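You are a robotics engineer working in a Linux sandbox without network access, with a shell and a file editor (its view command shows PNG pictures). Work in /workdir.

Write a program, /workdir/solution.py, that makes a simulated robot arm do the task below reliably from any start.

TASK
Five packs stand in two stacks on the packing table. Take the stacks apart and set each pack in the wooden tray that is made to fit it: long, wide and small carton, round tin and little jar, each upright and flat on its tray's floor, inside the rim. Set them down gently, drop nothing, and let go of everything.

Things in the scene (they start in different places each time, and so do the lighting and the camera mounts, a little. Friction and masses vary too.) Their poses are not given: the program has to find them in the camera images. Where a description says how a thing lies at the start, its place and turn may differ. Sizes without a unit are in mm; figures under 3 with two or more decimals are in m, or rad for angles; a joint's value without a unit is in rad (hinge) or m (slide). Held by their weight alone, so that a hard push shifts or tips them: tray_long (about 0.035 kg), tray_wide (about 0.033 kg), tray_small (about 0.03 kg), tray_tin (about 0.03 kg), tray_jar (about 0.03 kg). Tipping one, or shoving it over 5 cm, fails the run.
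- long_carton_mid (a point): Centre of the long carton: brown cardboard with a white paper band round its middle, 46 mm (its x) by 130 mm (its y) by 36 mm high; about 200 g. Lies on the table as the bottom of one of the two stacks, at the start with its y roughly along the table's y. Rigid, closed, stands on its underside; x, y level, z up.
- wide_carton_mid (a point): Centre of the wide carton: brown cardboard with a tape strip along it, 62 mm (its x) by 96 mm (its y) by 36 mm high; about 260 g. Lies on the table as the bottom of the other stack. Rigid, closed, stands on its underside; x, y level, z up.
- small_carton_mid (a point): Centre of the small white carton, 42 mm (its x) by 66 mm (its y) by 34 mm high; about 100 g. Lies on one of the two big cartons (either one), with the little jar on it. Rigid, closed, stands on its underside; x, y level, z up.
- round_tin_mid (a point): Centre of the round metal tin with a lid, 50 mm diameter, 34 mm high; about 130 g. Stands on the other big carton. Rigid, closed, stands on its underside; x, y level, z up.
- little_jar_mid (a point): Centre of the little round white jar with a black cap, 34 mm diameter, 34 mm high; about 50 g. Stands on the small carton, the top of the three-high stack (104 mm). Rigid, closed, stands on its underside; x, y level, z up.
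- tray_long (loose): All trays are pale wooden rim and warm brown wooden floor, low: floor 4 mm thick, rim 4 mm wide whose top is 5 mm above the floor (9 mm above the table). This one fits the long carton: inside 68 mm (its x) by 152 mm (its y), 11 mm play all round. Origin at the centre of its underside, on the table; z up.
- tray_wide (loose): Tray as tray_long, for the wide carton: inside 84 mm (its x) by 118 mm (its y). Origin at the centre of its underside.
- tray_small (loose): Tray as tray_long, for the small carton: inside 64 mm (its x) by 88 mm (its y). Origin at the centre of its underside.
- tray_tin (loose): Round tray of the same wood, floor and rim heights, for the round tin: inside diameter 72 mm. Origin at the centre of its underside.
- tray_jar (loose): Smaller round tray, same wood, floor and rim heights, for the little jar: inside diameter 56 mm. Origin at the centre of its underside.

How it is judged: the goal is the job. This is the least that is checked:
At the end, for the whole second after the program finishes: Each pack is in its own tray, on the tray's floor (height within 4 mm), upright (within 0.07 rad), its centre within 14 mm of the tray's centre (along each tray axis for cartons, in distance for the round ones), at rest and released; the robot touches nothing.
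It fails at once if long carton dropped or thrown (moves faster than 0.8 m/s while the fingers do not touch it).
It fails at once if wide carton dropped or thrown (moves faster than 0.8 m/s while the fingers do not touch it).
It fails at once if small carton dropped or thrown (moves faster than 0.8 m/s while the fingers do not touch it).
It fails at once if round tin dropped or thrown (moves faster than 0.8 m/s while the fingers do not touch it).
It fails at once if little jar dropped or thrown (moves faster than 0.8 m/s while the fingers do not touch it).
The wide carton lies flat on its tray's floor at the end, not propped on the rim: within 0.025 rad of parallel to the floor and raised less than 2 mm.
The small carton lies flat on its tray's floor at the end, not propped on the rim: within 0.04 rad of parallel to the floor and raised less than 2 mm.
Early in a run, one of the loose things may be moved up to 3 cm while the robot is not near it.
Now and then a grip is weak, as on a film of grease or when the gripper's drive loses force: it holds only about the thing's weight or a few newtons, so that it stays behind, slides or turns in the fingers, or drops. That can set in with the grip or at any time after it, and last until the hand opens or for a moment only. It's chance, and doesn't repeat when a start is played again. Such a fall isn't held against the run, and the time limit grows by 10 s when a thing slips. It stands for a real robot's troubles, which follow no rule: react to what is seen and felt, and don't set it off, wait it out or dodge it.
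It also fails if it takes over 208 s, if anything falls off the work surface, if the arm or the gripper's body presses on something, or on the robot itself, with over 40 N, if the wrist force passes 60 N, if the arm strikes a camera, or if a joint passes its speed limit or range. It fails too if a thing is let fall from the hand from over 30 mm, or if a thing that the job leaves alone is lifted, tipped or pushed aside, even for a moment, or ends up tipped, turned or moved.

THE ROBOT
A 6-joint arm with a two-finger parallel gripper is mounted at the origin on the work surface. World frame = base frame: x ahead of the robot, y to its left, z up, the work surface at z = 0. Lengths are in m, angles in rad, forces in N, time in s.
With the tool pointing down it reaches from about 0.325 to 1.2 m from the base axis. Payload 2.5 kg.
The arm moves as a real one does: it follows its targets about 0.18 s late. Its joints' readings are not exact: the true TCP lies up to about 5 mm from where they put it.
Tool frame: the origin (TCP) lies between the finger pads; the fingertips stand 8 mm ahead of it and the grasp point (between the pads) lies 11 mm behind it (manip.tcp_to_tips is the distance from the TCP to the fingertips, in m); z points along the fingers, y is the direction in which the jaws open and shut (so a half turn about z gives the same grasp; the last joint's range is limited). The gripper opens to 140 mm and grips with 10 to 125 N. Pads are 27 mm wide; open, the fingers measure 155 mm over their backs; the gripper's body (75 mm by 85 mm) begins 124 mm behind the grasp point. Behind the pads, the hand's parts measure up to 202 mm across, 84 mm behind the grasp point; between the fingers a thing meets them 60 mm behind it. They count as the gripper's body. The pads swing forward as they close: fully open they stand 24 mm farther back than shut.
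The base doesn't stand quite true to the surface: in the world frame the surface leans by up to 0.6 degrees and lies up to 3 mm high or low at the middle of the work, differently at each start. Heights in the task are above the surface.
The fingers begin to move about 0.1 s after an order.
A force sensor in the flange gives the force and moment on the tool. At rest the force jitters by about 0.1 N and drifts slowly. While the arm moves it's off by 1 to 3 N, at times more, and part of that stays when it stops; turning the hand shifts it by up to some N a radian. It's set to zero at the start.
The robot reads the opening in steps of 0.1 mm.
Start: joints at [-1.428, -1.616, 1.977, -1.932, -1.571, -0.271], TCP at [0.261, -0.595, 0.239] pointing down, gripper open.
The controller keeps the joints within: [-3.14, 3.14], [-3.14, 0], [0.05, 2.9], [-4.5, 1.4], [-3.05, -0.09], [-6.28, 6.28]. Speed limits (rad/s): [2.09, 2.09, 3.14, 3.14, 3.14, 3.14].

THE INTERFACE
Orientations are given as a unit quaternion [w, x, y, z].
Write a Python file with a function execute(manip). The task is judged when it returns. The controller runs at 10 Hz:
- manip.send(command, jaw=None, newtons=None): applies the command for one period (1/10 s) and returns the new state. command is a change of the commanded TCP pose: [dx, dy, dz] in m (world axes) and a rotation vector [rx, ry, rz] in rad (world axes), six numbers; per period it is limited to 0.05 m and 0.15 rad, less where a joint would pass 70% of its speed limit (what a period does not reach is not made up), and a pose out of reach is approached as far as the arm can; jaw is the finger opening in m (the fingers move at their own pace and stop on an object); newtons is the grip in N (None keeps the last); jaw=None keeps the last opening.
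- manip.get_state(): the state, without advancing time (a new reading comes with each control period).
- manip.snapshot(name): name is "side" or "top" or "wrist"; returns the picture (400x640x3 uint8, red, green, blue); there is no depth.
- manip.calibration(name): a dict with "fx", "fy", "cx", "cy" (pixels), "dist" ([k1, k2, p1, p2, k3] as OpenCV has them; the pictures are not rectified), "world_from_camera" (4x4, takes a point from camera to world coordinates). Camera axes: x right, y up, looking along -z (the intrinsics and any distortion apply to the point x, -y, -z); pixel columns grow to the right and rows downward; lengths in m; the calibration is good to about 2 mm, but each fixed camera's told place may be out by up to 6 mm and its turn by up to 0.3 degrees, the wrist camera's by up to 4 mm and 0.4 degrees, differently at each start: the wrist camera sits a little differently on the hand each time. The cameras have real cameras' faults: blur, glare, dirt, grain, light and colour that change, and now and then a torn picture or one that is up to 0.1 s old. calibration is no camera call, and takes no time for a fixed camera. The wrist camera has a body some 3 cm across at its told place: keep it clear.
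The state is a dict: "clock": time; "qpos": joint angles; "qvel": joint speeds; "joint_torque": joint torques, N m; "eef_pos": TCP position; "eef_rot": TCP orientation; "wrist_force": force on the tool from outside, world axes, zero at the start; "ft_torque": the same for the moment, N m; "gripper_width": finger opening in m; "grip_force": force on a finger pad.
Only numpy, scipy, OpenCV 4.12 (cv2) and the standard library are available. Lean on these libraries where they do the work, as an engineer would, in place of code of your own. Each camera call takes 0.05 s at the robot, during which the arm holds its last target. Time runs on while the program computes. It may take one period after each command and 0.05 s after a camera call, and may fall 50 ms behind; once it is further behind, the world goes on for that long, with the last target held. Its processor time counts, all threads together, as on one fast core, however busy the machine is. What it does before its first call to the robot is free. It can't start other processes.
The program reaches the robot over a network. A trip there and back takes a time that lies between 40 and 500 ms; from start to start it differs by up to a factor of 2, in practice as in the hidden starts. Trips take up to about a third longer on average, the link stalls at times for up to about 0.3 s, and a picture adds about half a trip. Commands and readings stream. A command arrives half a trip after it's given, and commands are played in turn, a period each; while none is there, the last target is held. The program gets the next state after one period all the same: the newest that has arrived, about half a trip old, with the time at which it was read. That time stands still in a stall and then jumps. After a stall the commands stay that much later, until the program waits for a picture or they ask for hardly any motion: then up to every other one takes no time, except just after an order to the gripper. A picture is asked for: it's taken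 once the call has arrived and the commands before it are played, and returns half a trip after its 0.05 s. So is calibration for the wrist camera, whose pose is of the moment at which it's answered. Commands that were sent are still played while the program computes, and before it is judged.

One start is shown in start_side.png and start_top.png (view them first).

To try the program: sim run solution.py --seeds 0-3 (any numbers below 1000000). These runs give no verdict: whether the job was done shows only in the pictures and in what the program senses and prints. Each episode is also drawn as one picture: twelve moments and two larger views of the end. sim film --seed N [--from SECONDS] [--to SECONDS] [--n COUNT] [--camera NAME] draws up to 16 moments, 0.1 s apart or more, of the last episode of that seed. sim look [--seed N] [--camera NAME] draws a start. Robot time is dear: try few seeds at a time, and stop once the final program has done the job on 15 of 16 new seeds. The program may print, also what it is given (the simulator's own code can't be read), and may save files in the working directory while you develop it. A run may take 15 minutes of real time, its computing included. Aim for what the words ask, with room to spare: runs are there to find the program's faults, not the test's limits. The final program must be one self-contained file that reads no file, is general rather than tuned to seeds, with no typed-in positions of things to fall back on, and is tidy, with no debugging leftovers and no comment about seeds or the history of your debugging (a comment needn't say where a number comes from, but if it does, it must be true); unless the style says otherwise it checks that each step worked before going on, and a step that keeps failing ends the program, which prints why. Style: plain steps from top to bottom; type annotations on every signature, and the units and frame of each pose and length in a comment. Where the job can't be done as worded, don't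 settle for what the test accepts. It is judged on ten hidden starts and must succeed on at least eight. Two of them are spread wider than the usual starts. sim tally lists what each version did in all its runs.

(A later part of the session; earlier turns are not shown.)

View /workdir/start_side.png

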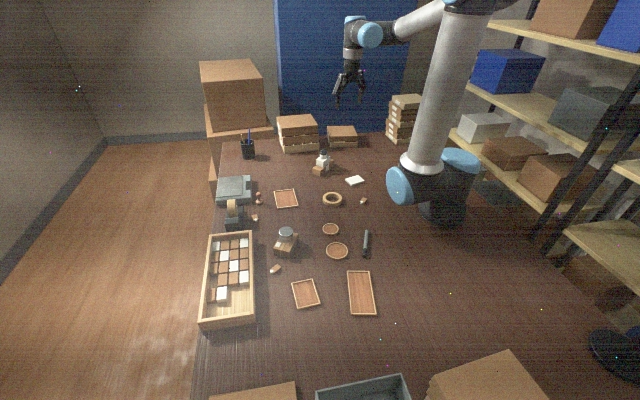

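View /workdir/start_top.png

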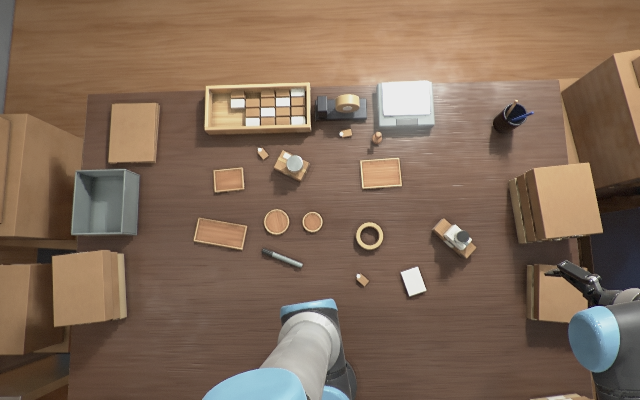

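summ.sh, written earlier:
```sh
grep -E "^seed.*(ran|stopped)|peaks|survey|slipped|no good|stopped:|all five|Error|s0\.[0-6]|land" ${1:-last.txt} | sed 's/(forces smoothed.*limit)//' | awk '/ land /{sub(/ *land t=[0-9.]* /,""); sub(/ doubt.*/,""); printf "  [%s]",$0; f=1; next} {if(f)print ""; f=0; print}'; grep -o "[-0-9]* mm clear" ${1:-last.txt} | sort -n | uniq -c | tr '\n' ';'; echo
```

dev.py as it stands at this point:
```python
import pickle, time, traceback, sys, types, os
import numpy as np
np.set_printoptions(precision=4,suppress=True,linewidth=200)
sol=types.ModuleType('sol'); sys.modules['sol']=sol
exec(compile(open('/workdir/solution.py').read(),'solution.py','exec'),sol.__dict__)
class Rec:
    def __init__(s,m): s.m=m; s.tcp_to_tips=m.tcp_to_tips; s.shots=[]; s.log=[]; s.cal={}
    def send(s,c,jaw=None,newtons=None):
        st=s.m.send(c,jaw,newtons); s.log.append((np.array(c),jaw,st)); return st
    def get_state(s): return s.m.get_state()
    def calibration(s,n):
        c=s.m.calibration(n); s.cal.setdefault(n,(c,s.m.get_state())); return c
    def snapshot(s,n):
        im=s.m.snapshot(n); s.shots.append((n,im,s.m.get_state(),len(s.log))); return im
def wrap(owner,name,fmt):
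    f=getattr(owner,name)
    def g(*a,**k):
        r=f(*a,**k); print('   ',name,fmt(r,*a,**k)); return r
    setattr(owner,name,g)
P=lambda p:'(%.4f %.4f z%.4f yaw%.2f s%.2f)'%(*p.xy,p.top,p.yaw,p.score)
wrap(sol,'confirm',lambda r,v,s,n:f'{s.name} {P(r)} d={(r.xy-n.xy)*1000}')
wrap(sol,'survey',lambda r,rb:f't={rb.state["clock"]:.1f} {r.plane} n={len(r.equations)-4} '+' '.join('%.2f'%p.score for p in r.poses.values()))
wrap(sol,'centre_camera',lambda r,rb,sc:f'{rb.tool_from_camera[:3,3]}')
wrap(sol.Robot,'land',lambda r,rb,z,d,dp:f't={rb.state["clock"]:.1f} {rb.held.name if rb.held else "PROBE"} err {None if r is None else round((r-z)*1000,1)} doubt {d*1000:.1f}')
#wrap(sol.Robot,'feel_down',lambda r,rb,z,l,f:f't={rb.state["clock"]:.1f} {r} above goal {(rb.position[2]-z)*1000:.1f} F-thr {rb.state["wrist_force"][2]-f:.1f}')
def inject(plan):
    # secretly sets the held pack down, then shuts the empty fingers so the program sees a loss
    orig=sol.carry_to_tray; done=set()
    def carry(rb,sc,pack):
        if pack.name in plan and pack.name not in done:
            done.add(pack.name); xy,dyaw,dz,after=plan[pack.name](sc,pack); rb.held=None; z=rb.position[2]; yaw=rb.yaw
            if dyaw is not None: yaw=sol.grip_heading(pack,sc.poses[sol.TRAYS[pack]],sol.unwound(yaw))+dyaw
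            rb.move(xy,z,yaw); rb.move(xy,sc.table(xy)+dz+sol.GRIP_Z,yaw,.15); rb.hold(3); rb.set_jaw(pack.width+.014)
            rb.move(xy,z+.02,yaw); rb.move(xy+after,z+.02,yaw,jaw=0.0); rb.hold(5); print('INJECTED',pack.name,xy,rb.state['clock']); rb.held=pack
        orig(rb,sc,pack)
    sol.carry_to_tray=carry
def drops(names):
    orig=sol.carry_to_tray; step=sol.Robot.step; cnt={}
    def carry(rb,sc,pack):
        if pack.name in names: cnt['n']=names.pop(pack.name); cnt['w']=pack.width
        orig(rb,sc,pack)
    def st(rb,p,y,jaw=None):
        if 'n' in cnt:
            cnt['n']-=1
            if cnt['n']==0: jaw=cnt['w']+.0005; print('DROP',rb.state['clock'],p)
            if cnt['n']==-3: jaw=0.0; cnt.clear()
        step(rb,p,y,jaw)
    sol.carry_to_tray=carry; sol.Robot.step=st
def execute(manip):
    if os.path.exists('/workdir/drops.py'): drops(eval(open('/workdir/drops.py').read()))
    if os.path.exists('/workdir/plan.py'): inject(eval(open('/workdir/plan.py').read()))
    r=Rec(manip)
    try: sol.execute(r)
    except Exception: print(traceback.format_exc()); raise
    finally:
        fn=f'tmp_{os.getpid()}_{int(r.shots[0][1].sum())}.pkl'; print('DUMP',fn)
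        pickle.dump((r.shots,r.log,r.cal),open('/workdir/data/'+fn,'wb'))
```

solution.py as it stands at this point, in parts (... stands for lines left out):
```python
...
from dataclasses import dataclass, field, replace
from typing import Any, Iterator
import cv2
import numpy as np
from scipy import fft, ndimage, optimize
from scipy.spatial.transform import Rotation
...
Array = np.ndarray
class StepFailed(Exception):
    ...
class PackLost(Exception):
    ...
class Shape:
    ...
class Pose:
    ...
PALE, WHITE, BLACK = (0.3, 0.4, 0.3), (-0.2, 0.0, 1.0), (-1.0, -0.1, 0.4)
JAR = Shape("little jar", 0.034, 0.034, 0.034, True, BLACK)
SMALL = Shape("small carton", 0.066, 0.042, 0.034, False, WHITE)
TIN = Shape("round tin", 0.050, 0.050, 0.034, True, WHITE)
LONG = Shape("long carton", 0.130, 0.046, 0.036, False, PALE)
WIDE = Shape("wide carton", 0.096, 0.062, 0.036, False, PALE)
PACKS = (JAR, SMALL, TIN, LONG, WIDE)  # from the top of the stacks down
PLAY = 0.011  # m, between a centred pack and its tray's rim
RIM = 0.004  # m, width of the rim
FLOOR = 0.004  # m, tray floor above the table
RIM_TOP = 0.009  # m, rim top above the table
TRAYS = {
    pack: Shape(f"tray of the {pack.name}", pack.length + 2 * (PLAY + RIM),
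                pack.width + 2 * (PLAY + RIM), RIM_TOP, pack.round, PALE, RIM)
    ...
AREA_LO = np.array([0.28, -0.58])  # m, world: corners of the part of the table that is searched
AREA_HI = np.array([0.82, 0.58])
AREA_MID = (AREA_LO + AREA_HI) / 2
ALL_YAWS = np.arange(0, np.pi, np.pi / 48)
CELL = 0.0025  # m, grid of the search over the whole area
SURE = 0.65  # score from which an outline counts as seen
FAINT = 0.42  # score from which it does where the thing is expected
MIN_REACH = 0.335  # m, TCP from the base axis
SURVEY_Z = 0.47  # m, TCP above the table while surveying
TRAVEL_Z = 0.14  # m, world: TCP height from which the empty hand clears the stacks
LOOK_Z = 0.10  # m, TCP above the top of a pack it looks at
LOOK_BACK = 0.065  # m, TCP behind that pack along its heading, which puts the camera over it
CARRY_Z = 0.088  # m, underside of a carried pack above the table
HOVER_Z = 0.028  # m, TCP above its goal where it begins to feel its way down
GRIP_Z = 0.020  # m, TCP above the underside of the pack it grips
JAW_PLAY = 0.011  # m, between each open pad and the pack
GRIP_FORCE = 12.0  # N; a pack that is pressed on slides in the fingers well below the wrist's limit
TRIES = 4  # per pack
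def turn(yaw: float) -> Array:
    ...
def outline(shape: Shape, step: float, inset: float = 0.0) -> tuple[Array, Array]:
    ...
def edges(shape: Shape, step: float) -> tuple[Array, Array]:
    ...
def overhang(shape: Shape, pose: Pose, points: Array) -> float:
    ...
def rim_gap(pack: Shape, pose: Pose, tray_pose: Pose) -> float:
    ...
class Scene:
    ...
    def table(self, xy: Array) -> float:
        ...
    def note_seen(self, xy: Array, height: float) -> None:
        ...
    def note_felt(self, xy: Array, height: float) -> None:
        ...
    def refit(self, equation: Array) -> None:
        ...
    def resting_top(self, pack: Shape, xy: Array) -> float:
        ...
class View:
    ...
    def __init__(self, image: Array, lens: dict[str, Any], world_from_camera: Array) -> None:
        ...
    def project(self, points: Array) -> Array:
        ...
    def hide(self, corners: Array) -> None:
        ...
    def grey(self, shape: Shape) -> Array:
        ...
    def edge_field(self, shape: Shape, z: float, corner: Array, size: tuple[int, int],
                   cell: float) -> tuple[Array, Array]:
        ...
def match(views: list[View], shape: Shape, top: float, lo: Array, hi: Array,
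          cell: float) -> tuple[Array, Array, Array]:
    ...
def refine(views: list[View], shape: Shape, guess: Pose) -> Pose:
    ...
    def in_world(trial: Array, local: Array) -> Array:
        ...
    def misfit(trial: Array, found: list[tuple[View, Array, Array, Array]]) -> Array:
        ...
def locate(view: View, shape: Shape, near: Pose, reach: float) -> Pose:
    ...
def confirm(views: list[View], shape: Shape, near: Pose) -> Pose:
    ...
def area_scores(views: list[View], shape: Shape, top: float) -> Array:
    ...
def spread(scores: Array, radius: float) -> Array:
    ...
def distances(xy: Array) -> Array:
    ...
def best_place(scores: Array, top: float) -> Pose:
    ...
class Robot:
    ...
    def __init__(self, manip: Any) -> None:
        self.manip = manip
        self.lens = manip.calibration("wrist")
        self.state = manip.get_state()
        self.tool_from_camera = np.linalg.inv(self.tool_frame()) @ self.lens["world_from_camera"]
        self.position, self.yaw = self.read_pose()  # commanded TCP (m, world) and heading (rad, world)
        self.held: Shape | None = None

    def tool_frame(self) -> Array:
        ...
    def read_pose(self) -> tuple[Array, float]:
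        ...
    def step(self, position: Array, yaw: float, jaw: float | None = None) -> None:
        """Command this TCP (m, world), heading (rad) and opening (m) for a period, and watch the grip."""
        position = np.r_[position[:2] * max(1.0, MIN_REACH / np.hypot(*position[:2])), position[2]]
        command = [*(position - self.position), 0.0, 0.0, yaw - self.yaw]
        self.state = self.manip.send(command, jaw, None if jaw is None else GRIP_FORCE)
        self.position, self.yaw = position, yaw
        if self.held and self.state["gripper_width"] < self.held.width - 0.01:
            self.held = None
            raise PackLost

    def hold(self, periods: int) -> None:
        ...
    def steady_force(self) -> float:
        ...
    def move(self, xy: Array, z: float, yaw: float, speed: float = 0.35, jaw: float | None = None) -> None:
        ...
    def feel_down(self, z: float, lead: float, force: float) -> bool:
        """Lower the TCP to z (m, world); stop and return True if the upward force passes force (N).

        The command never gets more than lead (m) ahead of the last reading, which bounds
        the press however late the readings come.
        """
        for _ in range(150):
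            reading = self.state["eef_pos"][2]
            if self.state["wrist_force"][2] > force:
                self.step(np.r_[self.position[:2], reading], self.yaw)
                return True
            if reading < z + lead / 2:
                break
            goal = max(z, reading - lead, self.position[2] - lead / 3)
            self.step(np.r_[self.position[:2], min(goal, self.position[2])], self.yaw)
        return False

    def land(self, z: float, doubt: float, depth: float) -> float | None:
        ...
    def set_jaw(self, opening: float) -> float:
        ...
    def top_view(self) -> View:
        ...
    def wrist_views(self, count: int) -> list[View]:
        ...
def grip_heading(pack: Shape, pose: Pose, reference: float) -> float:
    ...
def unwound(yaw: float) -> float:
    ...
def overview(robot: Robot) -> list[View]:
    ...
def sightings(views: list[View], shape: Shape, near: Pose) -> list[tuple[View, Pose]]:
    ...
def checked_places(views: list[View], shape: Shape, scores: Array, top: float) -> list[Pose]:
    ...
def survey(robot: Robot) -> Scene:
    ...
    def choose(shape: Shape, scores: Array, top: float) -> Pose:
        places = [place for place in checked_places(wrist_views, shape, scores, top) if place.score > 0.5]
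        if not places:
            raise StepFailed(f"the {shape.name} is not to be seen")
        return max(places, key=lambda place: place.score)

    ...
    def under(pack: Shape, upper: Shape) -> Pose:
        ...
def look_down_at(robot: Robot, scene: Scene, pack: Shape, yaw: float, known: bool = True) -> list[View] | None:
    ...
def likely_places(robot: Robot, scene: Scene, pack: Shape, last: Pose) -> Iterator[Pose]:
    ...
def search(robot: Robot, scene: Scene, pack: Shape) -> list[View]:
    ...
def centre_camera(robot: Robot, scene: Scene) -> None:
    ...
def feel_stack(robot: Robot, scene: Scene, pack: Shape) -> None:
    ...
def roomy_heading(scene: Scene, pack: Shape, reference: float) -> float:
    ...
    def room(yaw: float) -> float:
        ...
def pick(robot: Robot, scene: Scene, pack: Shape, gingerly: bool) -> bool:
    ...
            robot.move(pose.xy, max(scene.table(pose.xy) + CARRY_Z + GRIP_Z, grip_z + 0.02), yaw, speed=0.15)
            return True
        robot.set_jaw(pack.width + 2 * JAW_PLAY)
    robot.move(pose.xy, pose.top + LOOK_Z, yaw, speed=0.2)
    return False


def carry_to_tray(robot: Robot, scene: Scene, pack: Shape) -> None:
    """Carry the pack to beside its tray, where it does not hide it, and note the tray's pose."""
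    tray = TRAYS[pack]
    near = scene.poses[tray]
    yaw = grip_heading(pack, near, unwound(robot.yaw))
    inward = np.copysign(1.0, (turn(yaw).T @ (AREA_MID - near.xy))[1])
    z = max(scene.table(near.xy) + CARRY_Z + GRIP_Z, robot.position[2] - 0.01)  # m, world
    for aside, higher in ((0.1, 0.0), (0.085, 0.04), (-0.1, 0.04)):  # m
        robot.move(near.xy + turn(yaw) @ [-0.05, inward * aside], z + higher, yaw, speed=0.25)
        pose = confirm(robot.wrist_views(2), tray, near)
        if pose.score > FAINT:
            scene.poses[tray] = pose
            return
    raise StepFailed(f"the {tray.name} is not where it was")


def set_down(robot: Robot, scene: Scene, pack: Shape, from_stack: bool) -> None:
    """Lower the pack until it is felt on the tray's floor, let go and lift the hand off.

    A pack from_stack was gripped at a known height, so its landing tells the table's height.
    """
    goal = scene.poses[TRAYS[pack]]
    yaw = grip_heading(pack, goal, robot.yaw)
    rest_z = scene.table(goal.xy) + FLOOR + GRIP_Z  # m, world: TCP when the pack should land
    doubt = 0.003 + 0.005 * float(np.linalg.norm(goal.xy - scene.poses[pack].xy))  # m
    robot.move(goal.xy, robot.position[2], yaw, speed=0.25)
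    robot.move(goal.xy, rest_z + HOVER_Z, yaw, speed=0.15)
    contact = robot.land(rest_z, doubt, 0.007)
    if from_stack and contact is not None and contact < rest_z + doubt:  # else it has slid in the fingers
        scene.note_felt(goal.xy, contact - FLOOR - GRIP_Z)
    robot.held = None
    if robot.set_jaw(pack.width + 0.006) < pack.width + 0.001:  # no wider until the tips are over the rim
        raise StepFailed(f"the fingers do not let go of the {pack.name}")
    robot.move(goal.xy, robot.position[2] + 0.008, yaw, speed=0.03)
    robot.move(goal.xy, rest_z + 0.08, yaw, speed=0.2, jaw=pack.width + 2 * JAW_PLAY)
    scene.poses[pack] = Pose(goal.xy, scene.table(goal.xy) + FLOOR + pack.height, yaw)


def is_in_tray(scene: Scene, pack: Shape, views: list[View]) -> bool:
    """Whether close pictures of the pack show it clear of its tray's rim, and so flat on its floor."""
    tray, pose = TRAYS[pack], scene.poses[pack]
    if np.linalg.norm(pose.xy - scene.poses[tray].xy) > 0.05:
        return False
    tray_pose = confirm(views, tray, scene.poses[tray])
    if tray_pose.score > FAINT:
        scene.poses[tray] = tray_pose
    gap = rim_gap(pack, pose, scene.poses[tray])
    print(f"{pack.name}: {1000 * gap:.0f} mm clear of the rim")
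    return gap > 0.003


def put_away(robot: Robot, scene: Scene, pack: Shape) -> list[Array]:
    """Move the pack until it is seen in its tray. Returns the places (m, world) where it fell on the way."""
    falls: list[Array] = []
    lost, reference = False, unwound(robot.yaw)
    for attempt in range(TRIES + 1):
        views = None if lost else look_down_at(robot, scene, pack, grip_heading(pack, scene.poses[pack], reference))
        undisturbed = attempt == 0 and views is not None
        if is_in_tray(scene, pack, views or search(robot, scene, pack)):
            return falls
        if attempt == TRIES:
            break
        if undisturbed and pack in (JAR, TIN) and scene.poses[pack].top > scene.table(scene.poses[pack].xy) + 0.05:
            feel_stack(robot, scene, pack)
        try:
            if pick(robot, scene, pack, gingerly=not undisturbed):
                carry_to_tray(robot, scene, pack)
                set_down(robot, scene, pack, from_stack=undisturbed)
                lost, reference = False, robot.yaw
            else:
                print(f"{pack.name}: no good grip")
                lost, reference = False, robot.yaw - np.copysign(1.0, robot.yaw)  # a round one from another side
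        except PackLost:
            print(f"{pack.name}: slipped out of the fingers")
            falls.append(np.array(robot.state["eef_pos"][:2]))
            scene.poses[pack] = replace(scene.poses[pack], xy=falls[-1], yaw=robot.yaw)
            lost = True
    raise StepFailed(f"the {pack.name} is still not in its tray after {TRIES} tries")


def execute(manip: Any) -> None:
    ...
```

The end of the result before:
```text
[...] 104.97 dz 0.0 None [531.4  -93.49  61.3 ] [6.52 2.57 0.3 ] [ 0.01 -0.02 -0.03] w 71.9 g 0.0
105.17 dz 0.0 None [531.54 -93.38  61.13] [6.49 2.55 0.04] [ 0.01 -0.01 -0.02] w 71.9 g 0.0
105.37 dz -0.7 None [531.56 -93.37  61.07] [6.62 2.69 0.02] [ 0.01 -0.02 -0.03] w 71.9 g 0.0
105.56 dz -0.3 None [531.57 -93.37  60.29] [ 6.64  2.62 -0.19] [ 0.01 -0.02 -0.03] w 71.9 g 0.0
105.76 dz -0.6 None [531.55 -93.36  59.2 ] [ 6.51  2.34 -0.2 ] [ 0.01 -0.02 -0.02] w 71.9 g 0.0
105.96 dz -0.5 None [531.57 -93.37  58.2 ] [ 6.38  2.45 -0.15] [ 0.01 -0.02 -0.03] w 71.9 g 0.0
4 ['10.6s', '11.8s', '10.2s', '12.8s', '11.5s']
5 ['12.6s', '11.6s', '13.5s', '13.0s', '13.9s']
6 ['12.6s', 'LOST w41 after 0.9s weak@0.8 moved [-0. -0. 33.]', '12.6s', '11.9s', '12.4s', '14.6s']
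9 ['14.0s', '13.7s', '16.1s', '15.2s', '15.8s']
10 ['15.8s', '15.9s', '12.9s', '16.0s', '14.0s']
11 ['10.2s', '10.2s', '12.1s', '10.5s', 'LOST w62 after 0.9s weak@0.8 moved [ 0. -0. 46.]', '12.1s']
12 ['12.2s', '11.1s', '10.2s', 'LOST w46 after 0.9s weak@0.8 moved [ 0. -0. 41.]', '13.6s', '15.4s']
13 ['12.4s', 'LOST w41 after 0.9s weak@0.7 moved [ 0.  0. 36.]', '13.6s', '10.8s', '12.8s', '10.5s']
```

```bash
cd /workdir; python3 - <<'E'
s=open('solution.py').read()
s=s.replace('''if self.held and self.state["gripper_width"] < self.held.width - 0.01:
            self.held = None''','''if self.holding and self.state["gripper_width"] < 0.025:  # m, less than any side of any pack
            self.holding = False''')
s=s.replace("self.held: Shape | None = None","self.holding = False")
s=s.replace("for _ in range(150):","for _ in range(300):")
a=s.index("def pick("); b=s.index("def carry_to_tray(")
s=s[:a]+'''def let_go(robot: Robot, pack: Shape) -> None:
    """Open the fingers, only a little until their tips are over any rim, and lift the hand off the pack."""
    robot.holding = False
    width = robot.state["gripper_width"]  # m
    if robot.set_jaw(width + 0.006) < width + 0.002:
        raise StepFailed(f"the fingers do not let go of the {pack.name}")
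    xy, z = robot.position[:2], robot.position[2]  # m, world
    robot.move(xy, z + 0.008, robot.yaw, speed=0.03)
    robot.move(xy, z + 0.08, robot.yaw, speed=0.2, jaw=pack.width + 2 * JAW_PLAY)


def pick(robot: Robot, scene: Scene, pack: Shape, in_stack: bool) -> bool:
    """Grip the pack and lift it; False, with the hand open above it, if there was no good grip.

    Unless it is still in its stack, it may lie against something, so the fingers feel their way down.
    """
    pose = scene.poses[pack]
    yaw = roomy_heading(scene, pack, robot.yaw)
    grip_z = pose.top - pack.height + GRIP_Z  # m, world: TCP at the grip
    robot.move(pose.xy, grip_z + HOVER_Z + 0.01, yaw)
    if in_stack:
        robot.move(pose.xy, grip_z, yaw, speed=0.1)
    elif robot.feel_down(grip_z, 0.002, robot.steady_force() + 5.0):
        robot.move(pose.xy, pose.top + LOOK_Z, yaw, speed=0.2)
        return False
    robot.hold(2)
    if abs(robot.set_jaw(0.0) - pack.width) < 0.005 and robot.state["grip_force"] > GRIP_FORCE / 2:
        robot.holding = True
        robot.move(pose.xy, max(scene.table(pose.xy) + CARRY_Z + GRIP_Z, grip_z + 0.02), yaw, speed=0.15)
        robot.hold(2)
        width = robot.state["gripper_width"]  # m
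        if abs(width - pack.width) < 0.004:
            return True
        robot.move(pose.xy, grip_z + HOVER_Z, yaw, speed=0.15)  # it has rolled in the fingers: put it back
        robot.land(grip_z, 0.004, 0.005)
    let_go(robot, pack)
    return False


'''+s[b:]
s=s.replace('''        width = robot.state["gripper_width"]  # m
        if abs(width - pack.width) < 0.004:
''','''        if abs(robot.state["gripper_width"] - pack.width) < 0.004:
''')
a=s.index("    robot.held = None\n    if robot.set_jaw(pack.width + 0.006)"); b=s.index("    scene.poses[pack] = Pose(goal.xy")
s=s[:a]+"    let_go(robot, pack)\n"+s[b:]
s=s.replace('''mm clear of the rim")''','''mm from the rim of its tray")''')
a=s.index("def put_away(")
s=s[:a]+'''def put_away(robot: Robot, scene: Scene, pack: Shape, in_stack: bool) -> list[Array]:
    """Move the pack until it is seen in its tray. Returns the places (m, world) where it fell on the way."""
    falls: list[Array] = []
    lost = False
    heading = unwound(robot.yaw)  # rad, world: from which to look at it
    for attempt in range(TRIES + 1):
        views = None if lost else look_down_at(robot, scene, pack, grip_heading(pack, scene.poses[pack], heading))
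        in_stack = in_stack and attempt == 0 and views is not None
        if is_in_tray(scene, pack, views or search(robot, scene, pack)):
            return falls
        if attempt == TRIES:
            break
        if in_stack and pack in (JAR, TIN):
            feel_stack(robot, scene, pack)
        try:
            if pick(robot, scene, pack, in_stack):
                carry_to_tray(robot, scene, pack)
                set_down(robot, scene, pack, in_stack)
                heading = robot.yaw
            else:
                print(f"{pack.name}: no good grip")
                heading = robot.yaw - np.copysign(1.0, robot.yaw)  # try a round pack from another side
            lost = False
        except PackLost:
            print(f"{pack.name}: slipped out of the fingers")
            falls.append(np.array(robot.state["eef_pos"][:2]))
            scene.poses[pack] = replace(scene.poses[pack], xy=falls[-1], yaw=robot.yaw)
            lost = True
    raise StepFailed(f"the {pack.name} is still not in its tray after {TRIES} tries")


def execute(manip: Any) -> None:
    """Find everything, then put the packs away from the top of the stacks down."""
    robot = Robot(manip)
    try:
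        scene = survey(robot)
        centre_camera(robot, scene)
        for count, pack in enumerate(PACKS):
            falls = put_away(robot, scene, pack, in_stack=True)
            for earlier in PACKS[:count]:  # a falling pack may have knocked one that was put away
                if any(overhang(earlier, scene.poses[earlier], fall) < pack.length / 2 + 0.05 for fall in falls):
                    put_away(robot, scene, earlier, in_stack=False)
        print("all five packs are in their trays")
    except StepFailed as failure:
        print(f"stopped: {failure}")
'''
s=s.replace("if place.score > 0.5]","if place.score > FAINT]")
open('solution.py','w').write(s)
d=open('dev.py').read()
d=d.replace('{rb.held.name if rb.held else "PROBE"}','{"pack" if rb.holding else "PROBE"}').replace("rb.held=None","rb.holding=False").replace("rb.held=pack","rb.holding=True")
open('dev.py','w').write(d)
E
sed -i 's/mm clear/mm from/' summ.sh; sed -n '320,760p' solution.py; awk 'length>120' solution.py; python3 -m pyflakes solution.py 2>&1 | head
```

```text
    return np.hypot(x + CELL * np.arange(columns), y + CELL * np.arange(rows)[:, None])


def best_place(scores: Array, top: float) -> Pose:
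    """The highest-scoring cell of the area, as a pose at height top (m, world)."""
    row, column = np.unravel_index(scores.argmax(), scores.shape)
    return Pose(AREA_LO + CELL * np.array([column, row]), top, score=float(scores[row, column]))


# ---------------------------------------------------------------- the robot

class Robot:
    """The arm, hand and cameras. The tool points down; its heading is that of the tool's x axis."""

    def __init__(self, manip: Any) -> None:
        self.manip = manip
        self.lens = manip.calibration("wrist")
        self.state = manip.get_state()
        self.tool_from_camera = np.linalg.inv(self.tool_frame()) @ self.lens["world_from_camera"]
        self.position, self.yaw = self.read_pose()  # commanded TCP (m, world) and heading (rad, world)
        self.holding = False

    def tool_frame(self) -> Array:
        """4x4 world from tool (m), as last read."""
        frame = np.eye(4)
        frame[:3, :3] = Rotation.from_quat(self.state["eef_rot"], scalar_first=True).as_matrix()
        frame[:3, 3] = self.state["eef_pos"]
        return frame

    def read_pose(self) -> tuple[Array, float]:
        """TCP (m, world) and heading (rad, world), as last read."""
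        frame = self.tool_frame()
        return frame[:3, 3], float(np.arctan2(frame[1, 0], frame[0, 0]))

    def step(self, position: Array, yaw: float, jaw: float | None = None) -> None:
        """Command this TCP (m, world), heading (rad) and opening (m) for a period, and watch the grip."""
        position = np.r_[position[:2] * max(1.0, MIN_REACH / np.hypot(*position[:2])), position[2]]
        command = [*(position - self.position), 0.0, 0.0, yaw - self.yaw]
        self.state = self.manip.send(command, jaw, None if jaw is None else GRIP_FORCE)
        self.position, self.yaw = position, yaw
        if self.holding and self.state["gripper_width"] < 0.025:  # m, less than any side of any pack
            self.holding = False
            raise PackLost

    def hold(self, periods: int) -> None:
        """Stay still."""
        for _ in range(periods):
            self.step(self.position, self.yaw)

    def steady_force(self) -> float:
        """The upward force (N) on the tool, once the readings show it at rest at its commanded place."""
        forces = []
        for _ in range(20):
            self.hold(1)
            if np.linalg.norm(self.state["eef_pos"] - self.position) < 0.001:
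                forces.append(self.state["wrist_force"][2])
            if len(forces) == 3:
                return float(np.median(forces))
        return float(self.state["wrist_force"][2])

    def move(self, xy: Array, z: float, yaw: float, speed: float = 0.35, jaw: float | None = None) -> None:
        """Move the TCP smoothly along a line to xy and z (m, world), at no more than speed (m/s)."""
        start, shift, start_yaw = self.position, np.array([*xy, z]) - self.position, self.yaw
        distance, angle = np.linalg.norm(shift), abs(yaw - start_yaw)
        seconds = max(1.5 * distance / speed, np.sqrt(6 * distance), 1.2 * angle, np.sqrt(angle), 0.1)
        for share in np.linspace(0, 1, int(np.ceil(10 * seconds)) + 1)[1:]:
            eased = share * share * (3 - 2 * share)
            self.step(start + eased * shift, start_yaw + eased * (yaw - start_yaw), jaw)
            jaw = None

    def feel_down(self, z: float, lead: float, force: float) -> bool:
        """Lower the TCP to z (m, world); stop and return True if the upward force passes force (N).

        The command never gets more than lead (m) ahead of the last reading, which bounds
        the press however late the readings come.
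        """
        for _ in range(300):
            reading = self.state["eef_pos"][2]
            if self.state["wrist_force"][2] > force:
                self.step(np.r_[self.position[:2], reading], self.yaw)
                return True
            if reading < z + lead / 2:
                break
            goal = max(z, reading - lead, self.position[2] - lead / 3)
            self.step(np.r_[self.position[:2], min(goal, self.position[2])], self.yaw)
        return False

    def land(self, z: float, doubt: float, depth: float) -> float | None:
        """Feel the way down to a contact expected with the TCP at z (m, world), creeping from doubt (m)
        above it to at most depth (m) below. Returns the TCP height (m, world) of the contact, if any."""
        unloaded = self.steady_force()
        # The first threshold is high enough to level a pack that has turned in the fingers.
        if self.feel_down(z + doubt, 0.0025, unloaded + 5.0) or self.feel_down(z - depth, 0.001, unloaded + 1.6):
            return float(self.position[2])
        return None

    def set_jaw(self, opening: float) -> float:
        """Order this opening (m), wait for the fingers to stop, and return where they stopped (m)."""
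        before = self.state["gripper_width"]
        self.step(self.position, self.yaw, opening)
        for _ in range(30):
            last = self.state
            self.hold(1)
            width = self.state["gripper_width"]
            still = self.state["clock"] > last["clock"] and abs(width - last["gripper_width"]) < 0.0003
            if abs(width - opening) < 0.002 or (still and abs(width - before) > 0.002):
                break
        return self.state["gripper_width"]

    def top_view(self) -> View:
        """A picture from the camera over the table."""
        lens = self.manip.calibration("top")
        return View(self.manip.snapshot("top"), lens, lens["world_from_camera"])

    def wrist_views(self, count: int) -> list[View]:
        """Wrist pictures taken at rest, with the fingers masked out."""
        self.hold(4)
        images = [self.manip.snapshot("wrist") for _ in range(count)]
        self.state = self.manip.get_state()
        frame = self.tool_frame()
        views = [View(image, self.lens, frame @ self.tool_from_camera) for image in images]
        gap = self.state["gripper_width"] / 2  # m, tool y of each pad
        tip = self.manip.tcp_to_tips - 0.024 * (gap / 0.07) ** 2  # m, tool z of the fingertips
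        pad = [(0.016, y, z) for y in (gap - 0.004, gap + 0.012) for z in (tip + 0.003, tip - 0.065)]
        links = [(0.02, gap, tip - 0.06), (0.016, gap + 0.04, tip - 0.06),
                 (0.016, gap + 0.04, -0.13), (0.02, 0.01, -0.13)]
        for part in (pad, links):  # m, tool frame: the corners that have positive x and y
            for side in (1, -1):
                corners = np.vstack([np.multiply(part, [front, side, 1]) for front in (1, -1)])
                for view in views:
                    view.hide(corners @ frame[:3, :3].T + frame[:3, 3])
        if np.linalg.norm(self.state["eef_pos"] - self.position) > 0.003:  # a move fell short
            self.position = np.array(self.state["eef_pos"])
        return views


def grip_heading(pack: Shape, pose: Pose, reference: float) -> float:
    """The heading (rad, world) nearest to reference at which the jaws close across the pack's width."""
    return reference if pack.round else reference + (pose.yaw - reference + np.pi / 2) % np.pi - np.pi / 2


def unwound(yaw: float) -> float:
    """The heading (rad, world), drawn in so that turns away from it cannot wind the wrist up."""
    return float(np.clip(yaw, -np.pi / 2, np.pi / 2))


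# ---------------------------------------------------------------- finding things

def overview(robot: Robot) -> list[View]:
    """Wrist pictures from high up that together show the whole area."""
    views = []
    for y in np.array([1, 0, -1]) * np.copysign(0.28, robot.position[1]):  # m, world
        robot.move(np.array([AREA_MID[0], y]), SURVEY_Z, 0.0, speed=0.45, jaw=0.01)
        views += robot.wrist_views(1)
    return views


def sightings(views: list[View], shape: Shape, near: Pose) -> list[tuple[View, Pose]]:
    """The views that show the shape close to near, with the pose each gives, the clearest first."""
    found = [(view, locate(view, shape, near, 0.018)) for view in views]
    return sorted((each for each in found if each[1].score > FAINT), key=lambda each: -each[1].score)


def checked_places(views: list[View], shape: Shape, scores: Array, top: float) -> list[Pose]:
    """The best few places in the area's scores, each with the score of its clearest sighting added."""
    places, rest = [], scores.copy()
    while len(places) < 3 and rest.max() > max(0.55 * scores.max(), 0.15):
        place = best_place(rest, top)
        rest[distances(place.xy) < 0.04] = 0
        clearest = max(locate(view, shape, place, 0.018).score for view in views)
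        places.append(replace(place, score=place.score + clearest))
    return places


def survey(robot: Robot) -> Scene:
    """Find the trays, the packs in their stacks and the table's plane."""
    top_view = robot.top_view()
    wrist_views = overview(robot)
    views = [top_view, *wrist_views]
    scene = Scene()
    poses = scene.poses

    def choose(shape: Shape, scores: Array, top: float) -> Pose:
        places = [place for place in checked_places(wrist_views, shape, scores, top) if place.score > FAINT]
        if not places:
            raise StepFailed(f"the {shape.name} is not to be seen")
        return max(places, key=lambda place: place.score)

    # The trays, the largest first; each takes its place out of the search.
    free = np.ones(distances(AREA_MID).shape, np.float32)
    for pack in (LONG, WIDE, SMALL, TIN, JAR):
        tray = TRAYS[pack]
        poses[tray] = choose(tray, area_scores(views, tray, RIM_TOP) * free, RIM_TOP)
        free[distances(poses[tray].xy) < tray.width / 2 + 0.02] = 0

    # The top of each stack, backed by the cartons seen under it; then those cartons.
    tops = {LONG: LONG.height, WIDE: WIDE.height, TIN: LONG.height + TIN.height,  # m, above the table
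            SMALL: LONG.height + SMALL.height, JAR: LONG.height + SMALL.height + JAR.height}
    scores = {pack: area_scores(views, pack, tops[pack]) * free for pack in PACKS}
    base = spread(np.maximum(scores[LONG], scores[WIDE]), 0.03)
    poses[JAR] = choose(JAR, (2 * scores[JAR] + spread(scores[SMALL], 0.025) + base) / 4, tops[JAR])
    poses[TIN] = choose(TIN, (2 * scores[TIN] + base) / 3 * (distances(poses[JAR].xy) > 0.07), tops[TIN])

    def under(pack: Shape, upper: Shape) -> Pose:
        return best_place(scores[pack] * (distances(poses[upper].xy) < 0.04), tops[pack])

    poses[SMALL] = under(SMALL, JAR)
    poses[LONG], poses[WIDE] = max((under(LONG, JAR), under(WIDE, TIN)), (under(LONG, TIN), under(WIDE, JAR)),
                                   key=lambda pair: pair[0].score + pair[1].score)

    # Headings from the clearest picture, and the table's height from trays seen from several places.
    heights = []
    for shape, rough in poses.items():
        seen = sightings(wrist_views, shape, rough)
        poses[shape] = seen[0][1] if seen else locate(top_view, shape, rough, 0.018)
        if shape.rim and len(seen) > 1:
            middle = np.mean([pose.xy for _, pose in seen], axis=0)
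            fitted = refine([view for view, _ in seen], shape, replace(poses[shape], xy=middle))
            if fitted.score > FAINT and abs(fitted.top - RIM_TOP) < 0.012:  # else it was moved meanwhile
                heights.append((fitted.xy, fitted.top - RIM_TOP))
    for xy, height in heights:
        scene.note_seen(xy, height)
    return scene


def look_down_at(robot: Robot, scene: Scene, pack: Shape, yaw: float, known: bool = True) -> list[View] | None:
    """Look at the pack from close above, at this heading (rad, world), and note its pose.

    Returns the pictures, or None if it is not there. If its place is known, a faint outline there will do.
    """
    near = scene.poses[pack]
    stations = [(LOOK_BACK, 0.0), (LOOK_BACK - 0.03, 0.03), (LOOK_BACK, 0.08)]  # m: behind, and higher
    for back, higher in stations if known else stations[:2]:
        robot.move(near.xy - turn(yaw) @ [back, 0], near.top + LOOK_Z + higher, yaw,
                   jaw=pack.width + 2 * JAW_PLAY)
        views = robot.wrist_views(2)
        pose = confirm(views, pack, near)
        if known:
            seen = pose.score > (FAINT if np.linalg.norm(pose.xy - near.xy) < 0.01 else SURE)
        else:
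            seen = pose.score > SURE and abs(scene.resting_top(pack, pose.xy) - pose.top) < 0.012
        if seen:
            scene.poses[pack] = pose
            return views
    return None


def likely_places(robot: Robot, scene: Scene, pack: Shape, last: Pose) -> Iterator[Pose]:
    """Where a pack may stand: first where it last was, then the best matches in a new overview."""
    yield replace(last, top=scene.resting_top(pack, last.xy))
    views = overview(robot)
    spots = [last.xy, *(scene.poses[other].xy for other in PACKS if other != pack)]
    tops = {round(scene.resting_top(pack, xy) - scene.table(xy), 2) for xy in spots}  # m, above the table
    places = []
    for top in tops | {round(pack.height, 2)}:
        scores = area_scores(views, pack, top) * np.clip(1.15 - distances(last.xy), 0.75, 1)
        for place in checked_places(views, pack, scores, top + scene.table(last.xy)):
            resting = scene.resting_top(pack, place.xy)
            if abs(resting - place.top) < 0.02:
                places.append(replace(place, top=resting))
    yield from sorted(places, key=lambda place: -place.score)[:3]


def search(robot: Robot, scene: Scene, pack: Shape) -> list[View]:
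    """Find a pack that has strayed, standing on the table, a tray or another pack; returns close pictures."""
    robot.move(robot.position[:2], max(robot.position[2], TRAVEL_Z), robot.yaw)
    for place in likely_places(robot, scene, pack, scene.poses[pack]):
        scene.poses[pack] = place
        if views := look_down_at(robot, scene, pack, grip_heading(pack, place, unwound(robot.yaw)), known=False):
            return views
    raise StepFailed(f"the {pack.name} is nowhere to be seen standing upright")


def centre_camera(robot: Robot, scene: Scene) -> None:
    """Correct the wrist camera's told place on the hand, from the jar as seen at two headings."""
    yaws, places = (0.0, np.pi / 2), []
    for yaw in yaws:
        if not look_down_at(robot, scene, JAR, yaw):
            search(robot, scene, JAR)
            if not look_down_at(robot, scene, JAR, yaw):
                raise StepFailed(f"the {JAR.name} cannot be seen well enough to centre the camera")
        places.append(scene.poses[JAR].xy)
    ahead, left = np.linalg.solve(turn(yaws[0]) - turn(yaws[1]), places[0] - places[1])  # m
    if np.hypot(ahead, left) < 0.01:  # else the jar was moved between the looks
        robot.tool_from_camera[:2, 3] -= [ahead, -left]


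# ---------------------------------------------------------------- moving a pack

def feel_stack(robot: Robot, scene: Scene, pack: Shape) -> None:
    """Measure a stack's height with a light touch of the shut fingers on its top pack."""
    pose = scene.poses[pack]
    touch_z = pose.top + robot.manip.tcp_to_tips  # m, world: TCP when the tips should touch
    doubt = 0.011 if pack == PACKS[0] else 0.005  # m; before the first touch only the camera tells heights
    robot.move(pose.xy, touch_z + doubt + 0.012, robot.yaw, jaw=0.0)
    contact = robot.land(touch_z, doubt, 0.018)
    robot.move(pose.xy, robot.position[2] + 0.012, robot.yaw, speed=0.05)
    if contact is None:
        raise StepFailed(f"the {pack.name} is not felt where it is seen")
    scene.note_felt(pose.xy, scene.table(pose.xy) + contact - touch_z)
    robot.set_jaw(pack.width + 2 * JAW_PLAY)


def roomy_heading(scene: Scene, pack: Shape, reference: float) -> float:
    """The heading (rad, world) for the grip; round packs get one that keeps the fingers off the others."""
    pose = scene.poses[pack]
    if not pack.round:
        return grip_heading(pack, pose, reference)
    neighbours = [other for other in PACKS if other != pack and scene.poses[other].top > pose.top - 0.026]
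    fingers = np.array([[x, side * (pack.width / 2 + JAW_PLAY + y)]  # m, from the TCP, x along the heading
                        for x in (-0.014, 0, 0.014) for y in (0, 0.008) for side in (1, -1)])

    def room(yaw: float) -> float:
        gaps = [overhang(other, scene.poses[other], point)
                for other in neighbours for point in pose.xy + fingers @ turn(yaw).T]
        return min([0.01, *gaps]) - 0.001 * abs(yaw - reference)

    return float(max(reference + np.linspace(-np.pi / 2, np.pi / 2, 13), key=room))


def let_go(robot: Robot, pack: Shape) -> None:
    """Open the fingers, only a little until their tips are over any rim, and lift the hand off the pack."""
    robot.holding = False
    width = robot.state["gripper_width"]  # m
    if robot.set_jaw(width + 0.006) < width + 0.002:
        raise StepFailed(f"the fingers do not let go of the {pack.name}")
    xy, z = robot.position[:2], robot.position[2]  # m, world
    robot.move(xy, z + 0.008, robot.yaw, speed=0.03)
    robot.move(xy, z + 0.08, robot.yaw, speed=0.2, jaw=pack.width + 2 * JAW_PLAY)


def pick(robot: Robot, scene: Scene, pack: Shape, in_stack: bool) -> bool:
    """Grip the pack and lift it; False, with the hand open above it, if there was no good grip.

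    Unless it is still in its stack, it may lie against something, so the fingers feel their way down.
    """
    pose = scene.poses[pack]
    yaw = roomy_heading(scene, pack, robot.yaw)
    grip_z = pose.top - pack.height + GRIP_Z  # m, world: TCP at the grip
    robot.move(pose.xy, grip_z + HOVER_Z + 0.01, yaw)
    if in_stack:
        robot.move(pose.xy, grip_z, yaw, speed=0.1)
    elif robot.feel_down(grip_z, 0.002, robot.steady_force() + 5.0):
        robot.move(pose.xy, pose.top + LOOK_Z, yaw, speed=0.2)
        return False
    robot.hold(2)
    if abs(robot.set_jaw(0.0) - pack.width) < 0.005 and robot.state["grip_force"] > GRIP_FORCE / 2:
        robot.holding = True
        robot.move(pose.xy, max(scene.table(pose.xy) + CARRY_Z + GRIP_Z, grip_z + 0.02), yaw, speed=0.15)
        robot.hold(2)
        if abs(robot.state["gripper_width"] - pack.width) < 0.004:
            return True
        robot.move(pose.xy, grip_z + HOVER_Z, yaw, speed=0.15)  # it has rolled in the fingers: put it back
        robot.land(grip_z, 0.004, 0.005)
    let_go(robot, pack)
    return False


def carry_to_tray(robot: Robot, scene: Scene, pack: Shape) -> None:
    """Carry the pack to beside its tray, where it does not hide it, and note the tray's pose."""
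    tray = TRAYS[pack]
    near = scene.poses[tray]
    yaw = grip_heading(pack, near, unwound(robot.yaw))
    inward = np.copysign(1.0, (turn(yaw).T @ (AREA_MID - near.xy))[1])
    z = max(scene.table(near.xy) + CARRY_Z + GRIP_Z, robot.position[2] - 0.01)  # m, world
    for aside, higher in ((0.1, 0.0), (0.085, 0.04), (-0.1, 0.04)):  # m
        robot.move(near.xy + turn(yaw) @ [-0.05, inward * aside], z + higher, yaw, speed=0.25)
        pose = confirm(robot.wrist_views(2), tray, near)
        if pose.score > FAINT:
            scene.poses[tray] = pose
            return
    raise StepFailed(f"the {tray.name} is not where it was")


def set_down(robot: Robot, scene: Scene, pack: Shape, from_stack: bool) -> None:
    """Lower the pack until it is felt on the tray's floor, let go and lift the hand off.

    A pack from_stack was gripped at a known height, so its landing tells the table's height.
    """
    goal = scene.poses[TRAYS[pack]]
    yaw = grip_heading(pack, goal, robot.yaw)
    rest_z = scene.table(goal.xy) + FLOOR + GRIP_Z  # m, world: TCP when the pack should land
    doubt = 0.003 + 0.005 * float(np.linalg.norm(goal.xy - scene.poses[pack].xy))  # m
    robot.move(goal.xy, robot.position[2], yaw, speed=0.25)
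    robot.move(goal.xy, rest_z + HOVER_Z, yaw, speed=0.15)
    contact = robot.land(rest_z, doubt, 0.007)
    if from_stack and contact is not None and contact < rest_z + doubt:  # else it has slid in the fingers
        scene.note_felt(goal.xy, contact - FLOOR - GRIP_Z)
    let_go(robot, pack)
    scene.poses[pack] = Pose(goal.xy, scene.table(goal.xy) + FLOOR + pack.height, yaw)


def is_in_tray(scene: Scene, pack: Shape, views: list[View]) -> bool:
    """Whether close pictures of the pack show it clear of its tray's rim, and so flat on its floor."""
    tray, pose = TRAYS[pack], scene.poses[pack]
    if np.linalg.norm(pose.xy - scene.poses[tray].xy) > 0.05:
        return False
    tray_pose = confirm(views, tray, scene.poses[tray])
    if tray_pose.score > FAINT:
        scene.poses[tray] = tray_pose
    gap = rim_gap(pack, pose, scene.poses[tray])
    print(f"{pack.name}: {1000 * gap:.0f} mm from the rim of its tray")
    return gap > 0.003


def put_away(robot: Robot, scene: Scene, pack: Shape, in_stack: bool) -> list[Array]:
    """Move the pack until it is seen in its tray. Returns the places (m, world) where it fell on the way."""
    falls: list[Array] = []
    lost = False
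    heading = unwound(robot.yaw)  # rad, world: from which to look at it
    for attempt in range(TRIES + 1):
        views = None if lost else look_down_at(robot, scene, pack, grip_heading(pack, scene.poses[pack], heading))
        in_stack = in_stack and attempt == 0 and views is not None
        if is_in_tray(scene, pack, views or search(robot, scene, pack)):
            return falls
        if attempt == TRIES:
            break
        if in_stack and pack in (JAR, TIN):
            feel_stack(robot, scene, pack)
        try:
            if pick(robot, scene, pack, in_stack):
                carry_to_tray(robot, scene, pack)
                set_down(robot, scene, pack, in_stack)
                heading = robot.yaw
            else:
                print(f"{pack.name}: no good grip")
                heading = robot.yaw - np.copysign(1.0, robot.yaw)  # try a round pack from another side
            lost = False
        except PackLost:
            print(f"{pack.name}: slipped out of the fingers")
            falls.append(np.array(robot.state["eef_pos"][:2]))
            scene.poses[pack] = replace(scene.poses[pack], xy=falls[-1], yaw=robot.yaw)
            lost = True
    raise StepFailed(f"the {pack.name} is still not in its tray after {TRIES} tries")


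def execute(manip: Any) -> None:
    """Find everything, then put the packs away from the top of the stacks down."""
    robot = Robot(manip)
    try:
        scene = survey(robot)
```

```bash
cd /workdir; python3 - <<'E'
s=open('solution.py').read()
s=s.replace('''        if np.linalg.norm(self.state["eef_pos"] - self.position) > 0.003:  # a move fell short
            self.position = np.array(self.state["eef_pos"])
        return views
''','''        return views

    def close_views(self) -> list[View]:
        """Two wrist pictures, in case one is torn. By then the arm is at rest, so its commanded pose is
        taken from the readings again: the controller does not make up a move that fell short."""
        views = self.wrist_views(2)
        self.position, yaw = self.read_pose()
        self.yaw += (yaw - self.yaw + np.pi) % (2 * np.pi) - np.pi
        return views
''')
s=s.replace("robot.wrist_views(2)","robot.close_views()")
open('solution.py','w').write(s)
E
python3 - <<'E'
import pickle,numpy as np
e=[]
for sd in range(3,14):
    shots,log,cal=pickle.load(open(f'/workdir/data/r_{sd}.pkl','rb'))
    cum=cal['wrist'][1]['eef_pos']+np.cumsum([l[0][:3] for l in log],axis=0)
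    d=[(np.linalg.norm(b[2]['eef_pos']-cum[b[3]-1])*1000) for a,b in zip(shots,shots[1:]) if a[3]==b[3] and a[0]=='wrist']
    o=[np.linalg.norm(b[2]['eef_pos']-cum[b[3]-1])*1000 for b in shots[1:4]]
    print(sd,'%.2f %.2f'%(max(d),max(o)),end=' | ')
E
ls plan.py drops.py 2>/dev/null; echo; sim run solution.py --seeds 100-107 | tee f1.txt | sed 's/(forces smoothed.*limit)//'
```

```text
3 0.31 0.14 | 4 0.27 0.52 | 5 0.39 0.11 | 6 0.40 0.25 | 7 0.07 0.11 | 8 0.35 0.12 | 9 0.43 0.10 | 10 0.31 0.30 | 11 0.37 0.30 | 12 0.34 0.10 | 13 0.26 0.21 | 
seed 100: ran (133.9 s, 3.77 s of it while the program computed)
  peaks : {'wrist_N': 18.72, 'joint_speed': 0.41}
  printed:
    little jar: 9 mm from the rim of its tray
    small carton: 10 mm from the rim of its tray
    round tin: 9 mm from the rim of its tray
    long carton: 10 mm from the rim of its tray
    wide carton: 10 mm from the rim of its tray
    all five packs are in their trays
seed 101: ran (136.25 s, 3.95 s of it while the program computed)
  peaks : {'wrist_N': 14.38, 'joint_speed': 0.48}
  printed:
    little jar: 10 mm from the rim of its tray
    small carton: 9 mm from the rim of its tray
    round tin: 9 mm from the rim of its tray
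    long carton: 11 mm from the rim of its tray
    wide carton: 10 mm from the rim of its tray
    all five packs are in their trays
seed 102: ran (129.34 s, 4.08 s of it while the program computed)
  peaks : {'wrist_N': 14.03, 'joint_speed': 0.52}
  printed:
    little jar: 9 mm from the rim of its tray
    small carton: 8 mm from the rim of its tray
    round tin: 8 mm from the rim of its tray
    long carton: 9 mm from the rim of its tray
    wide carton: 9 mm from the rim of its tray
    all five packs are in their trays
seed 103: ran (136.83 s, 3.82 s of it while the program computed)
  peaks : {'wrist_N': 14.38, 'joint_speed': 0.39}
  printed:
    little jar: 10 mm from the rim of its tray
    small carton: 10 mm from the rim of its tray
    round tin: 11 mm from the rim of its tray
    long carton: 10 mm from the rim of its tray
    wide carton: 11 mm from the rim of its tray
    all five packs are in their trays
seed 104: ran (146.67 s, 3.86 s of it while the program computed)
  peaks : {'wrist_N': 12.61, 'joint_speed': 0.44}
  printed:
    little jar: 9 mm from the rim of its tray
    small carton: 10 mm from the rim of its tray
    round tin: 10 mm from the rim of its tray
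    long carton: 10 mm from the rim of its tray
    wide carton: 10 mm from the rim of its tray
    all five packs are in their trays
seed 105: ran (136.76 s, 3.92 s of it while the program computed)
  peaks : {'wrist_N': 16.71, 'joint_speed': 0.51}
  printed:
    little jar: 9 mm from the rim of its tray
    small carton: 10 mm from the rim of its tray
    round tin: 11 mm from the rim of its tray
    long carton: 10 mm from the rim of its tray
    wide carton: 10 mm from the rim of its tray
    all five packs are in their trays
seed 106: ran (142.38 s, 4.0 s of it while the program computed)
  peaks : {'wrist_N': 13.45, 'joint_speed': 0.41}
  printed:
    little jar: 9 mm from the rim of its tray
    small carton: 10 mm from the rim of its tray
    round tin: 11 mm from the rim of its tray
    long carton: 10 mm from the rim of its tray
    wide carton: 10 mm from the rim of its tray
    all five packs are in their trays
seed 107: ran (154.95 s, 4.04 s of it while the program computed)
  peaks : {'wrist_N': 14.2, 'joint_speed': 0.39}
  printed:
    little jar: 10 mm from the rim of its tray
    small carton: 10 mm from the rim of its tray
    round tin: 9 mm from the rim of its tray
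    long carton: 10 mm from the rim of its tray
    wide carton: slipped out of the fingers
    wide carton: 10 mm from the rim of its tray
    all five packs are in their trays
seed 100 drawn, picture: /workdir/pics/film_32_100.png
seed 101 drawn, picture: /workdir/pics/film_32_101.png
seed 102 drawn, picture: /workdir/pics/film_32_102.png
seed 103 drawn, picture: /workdir/pics/film_32_103.png
seed 104 drawn, picture: /workdir/pics/film_32_104.png
seed 105 drawn, picture: /workdir/pics/film_32_105.png
seed 106 drawn, picture: /workdir/pics/film_32_106.png
seed 107 drawn, picture: /workdir/pics/film_32_107.png
8 run
```

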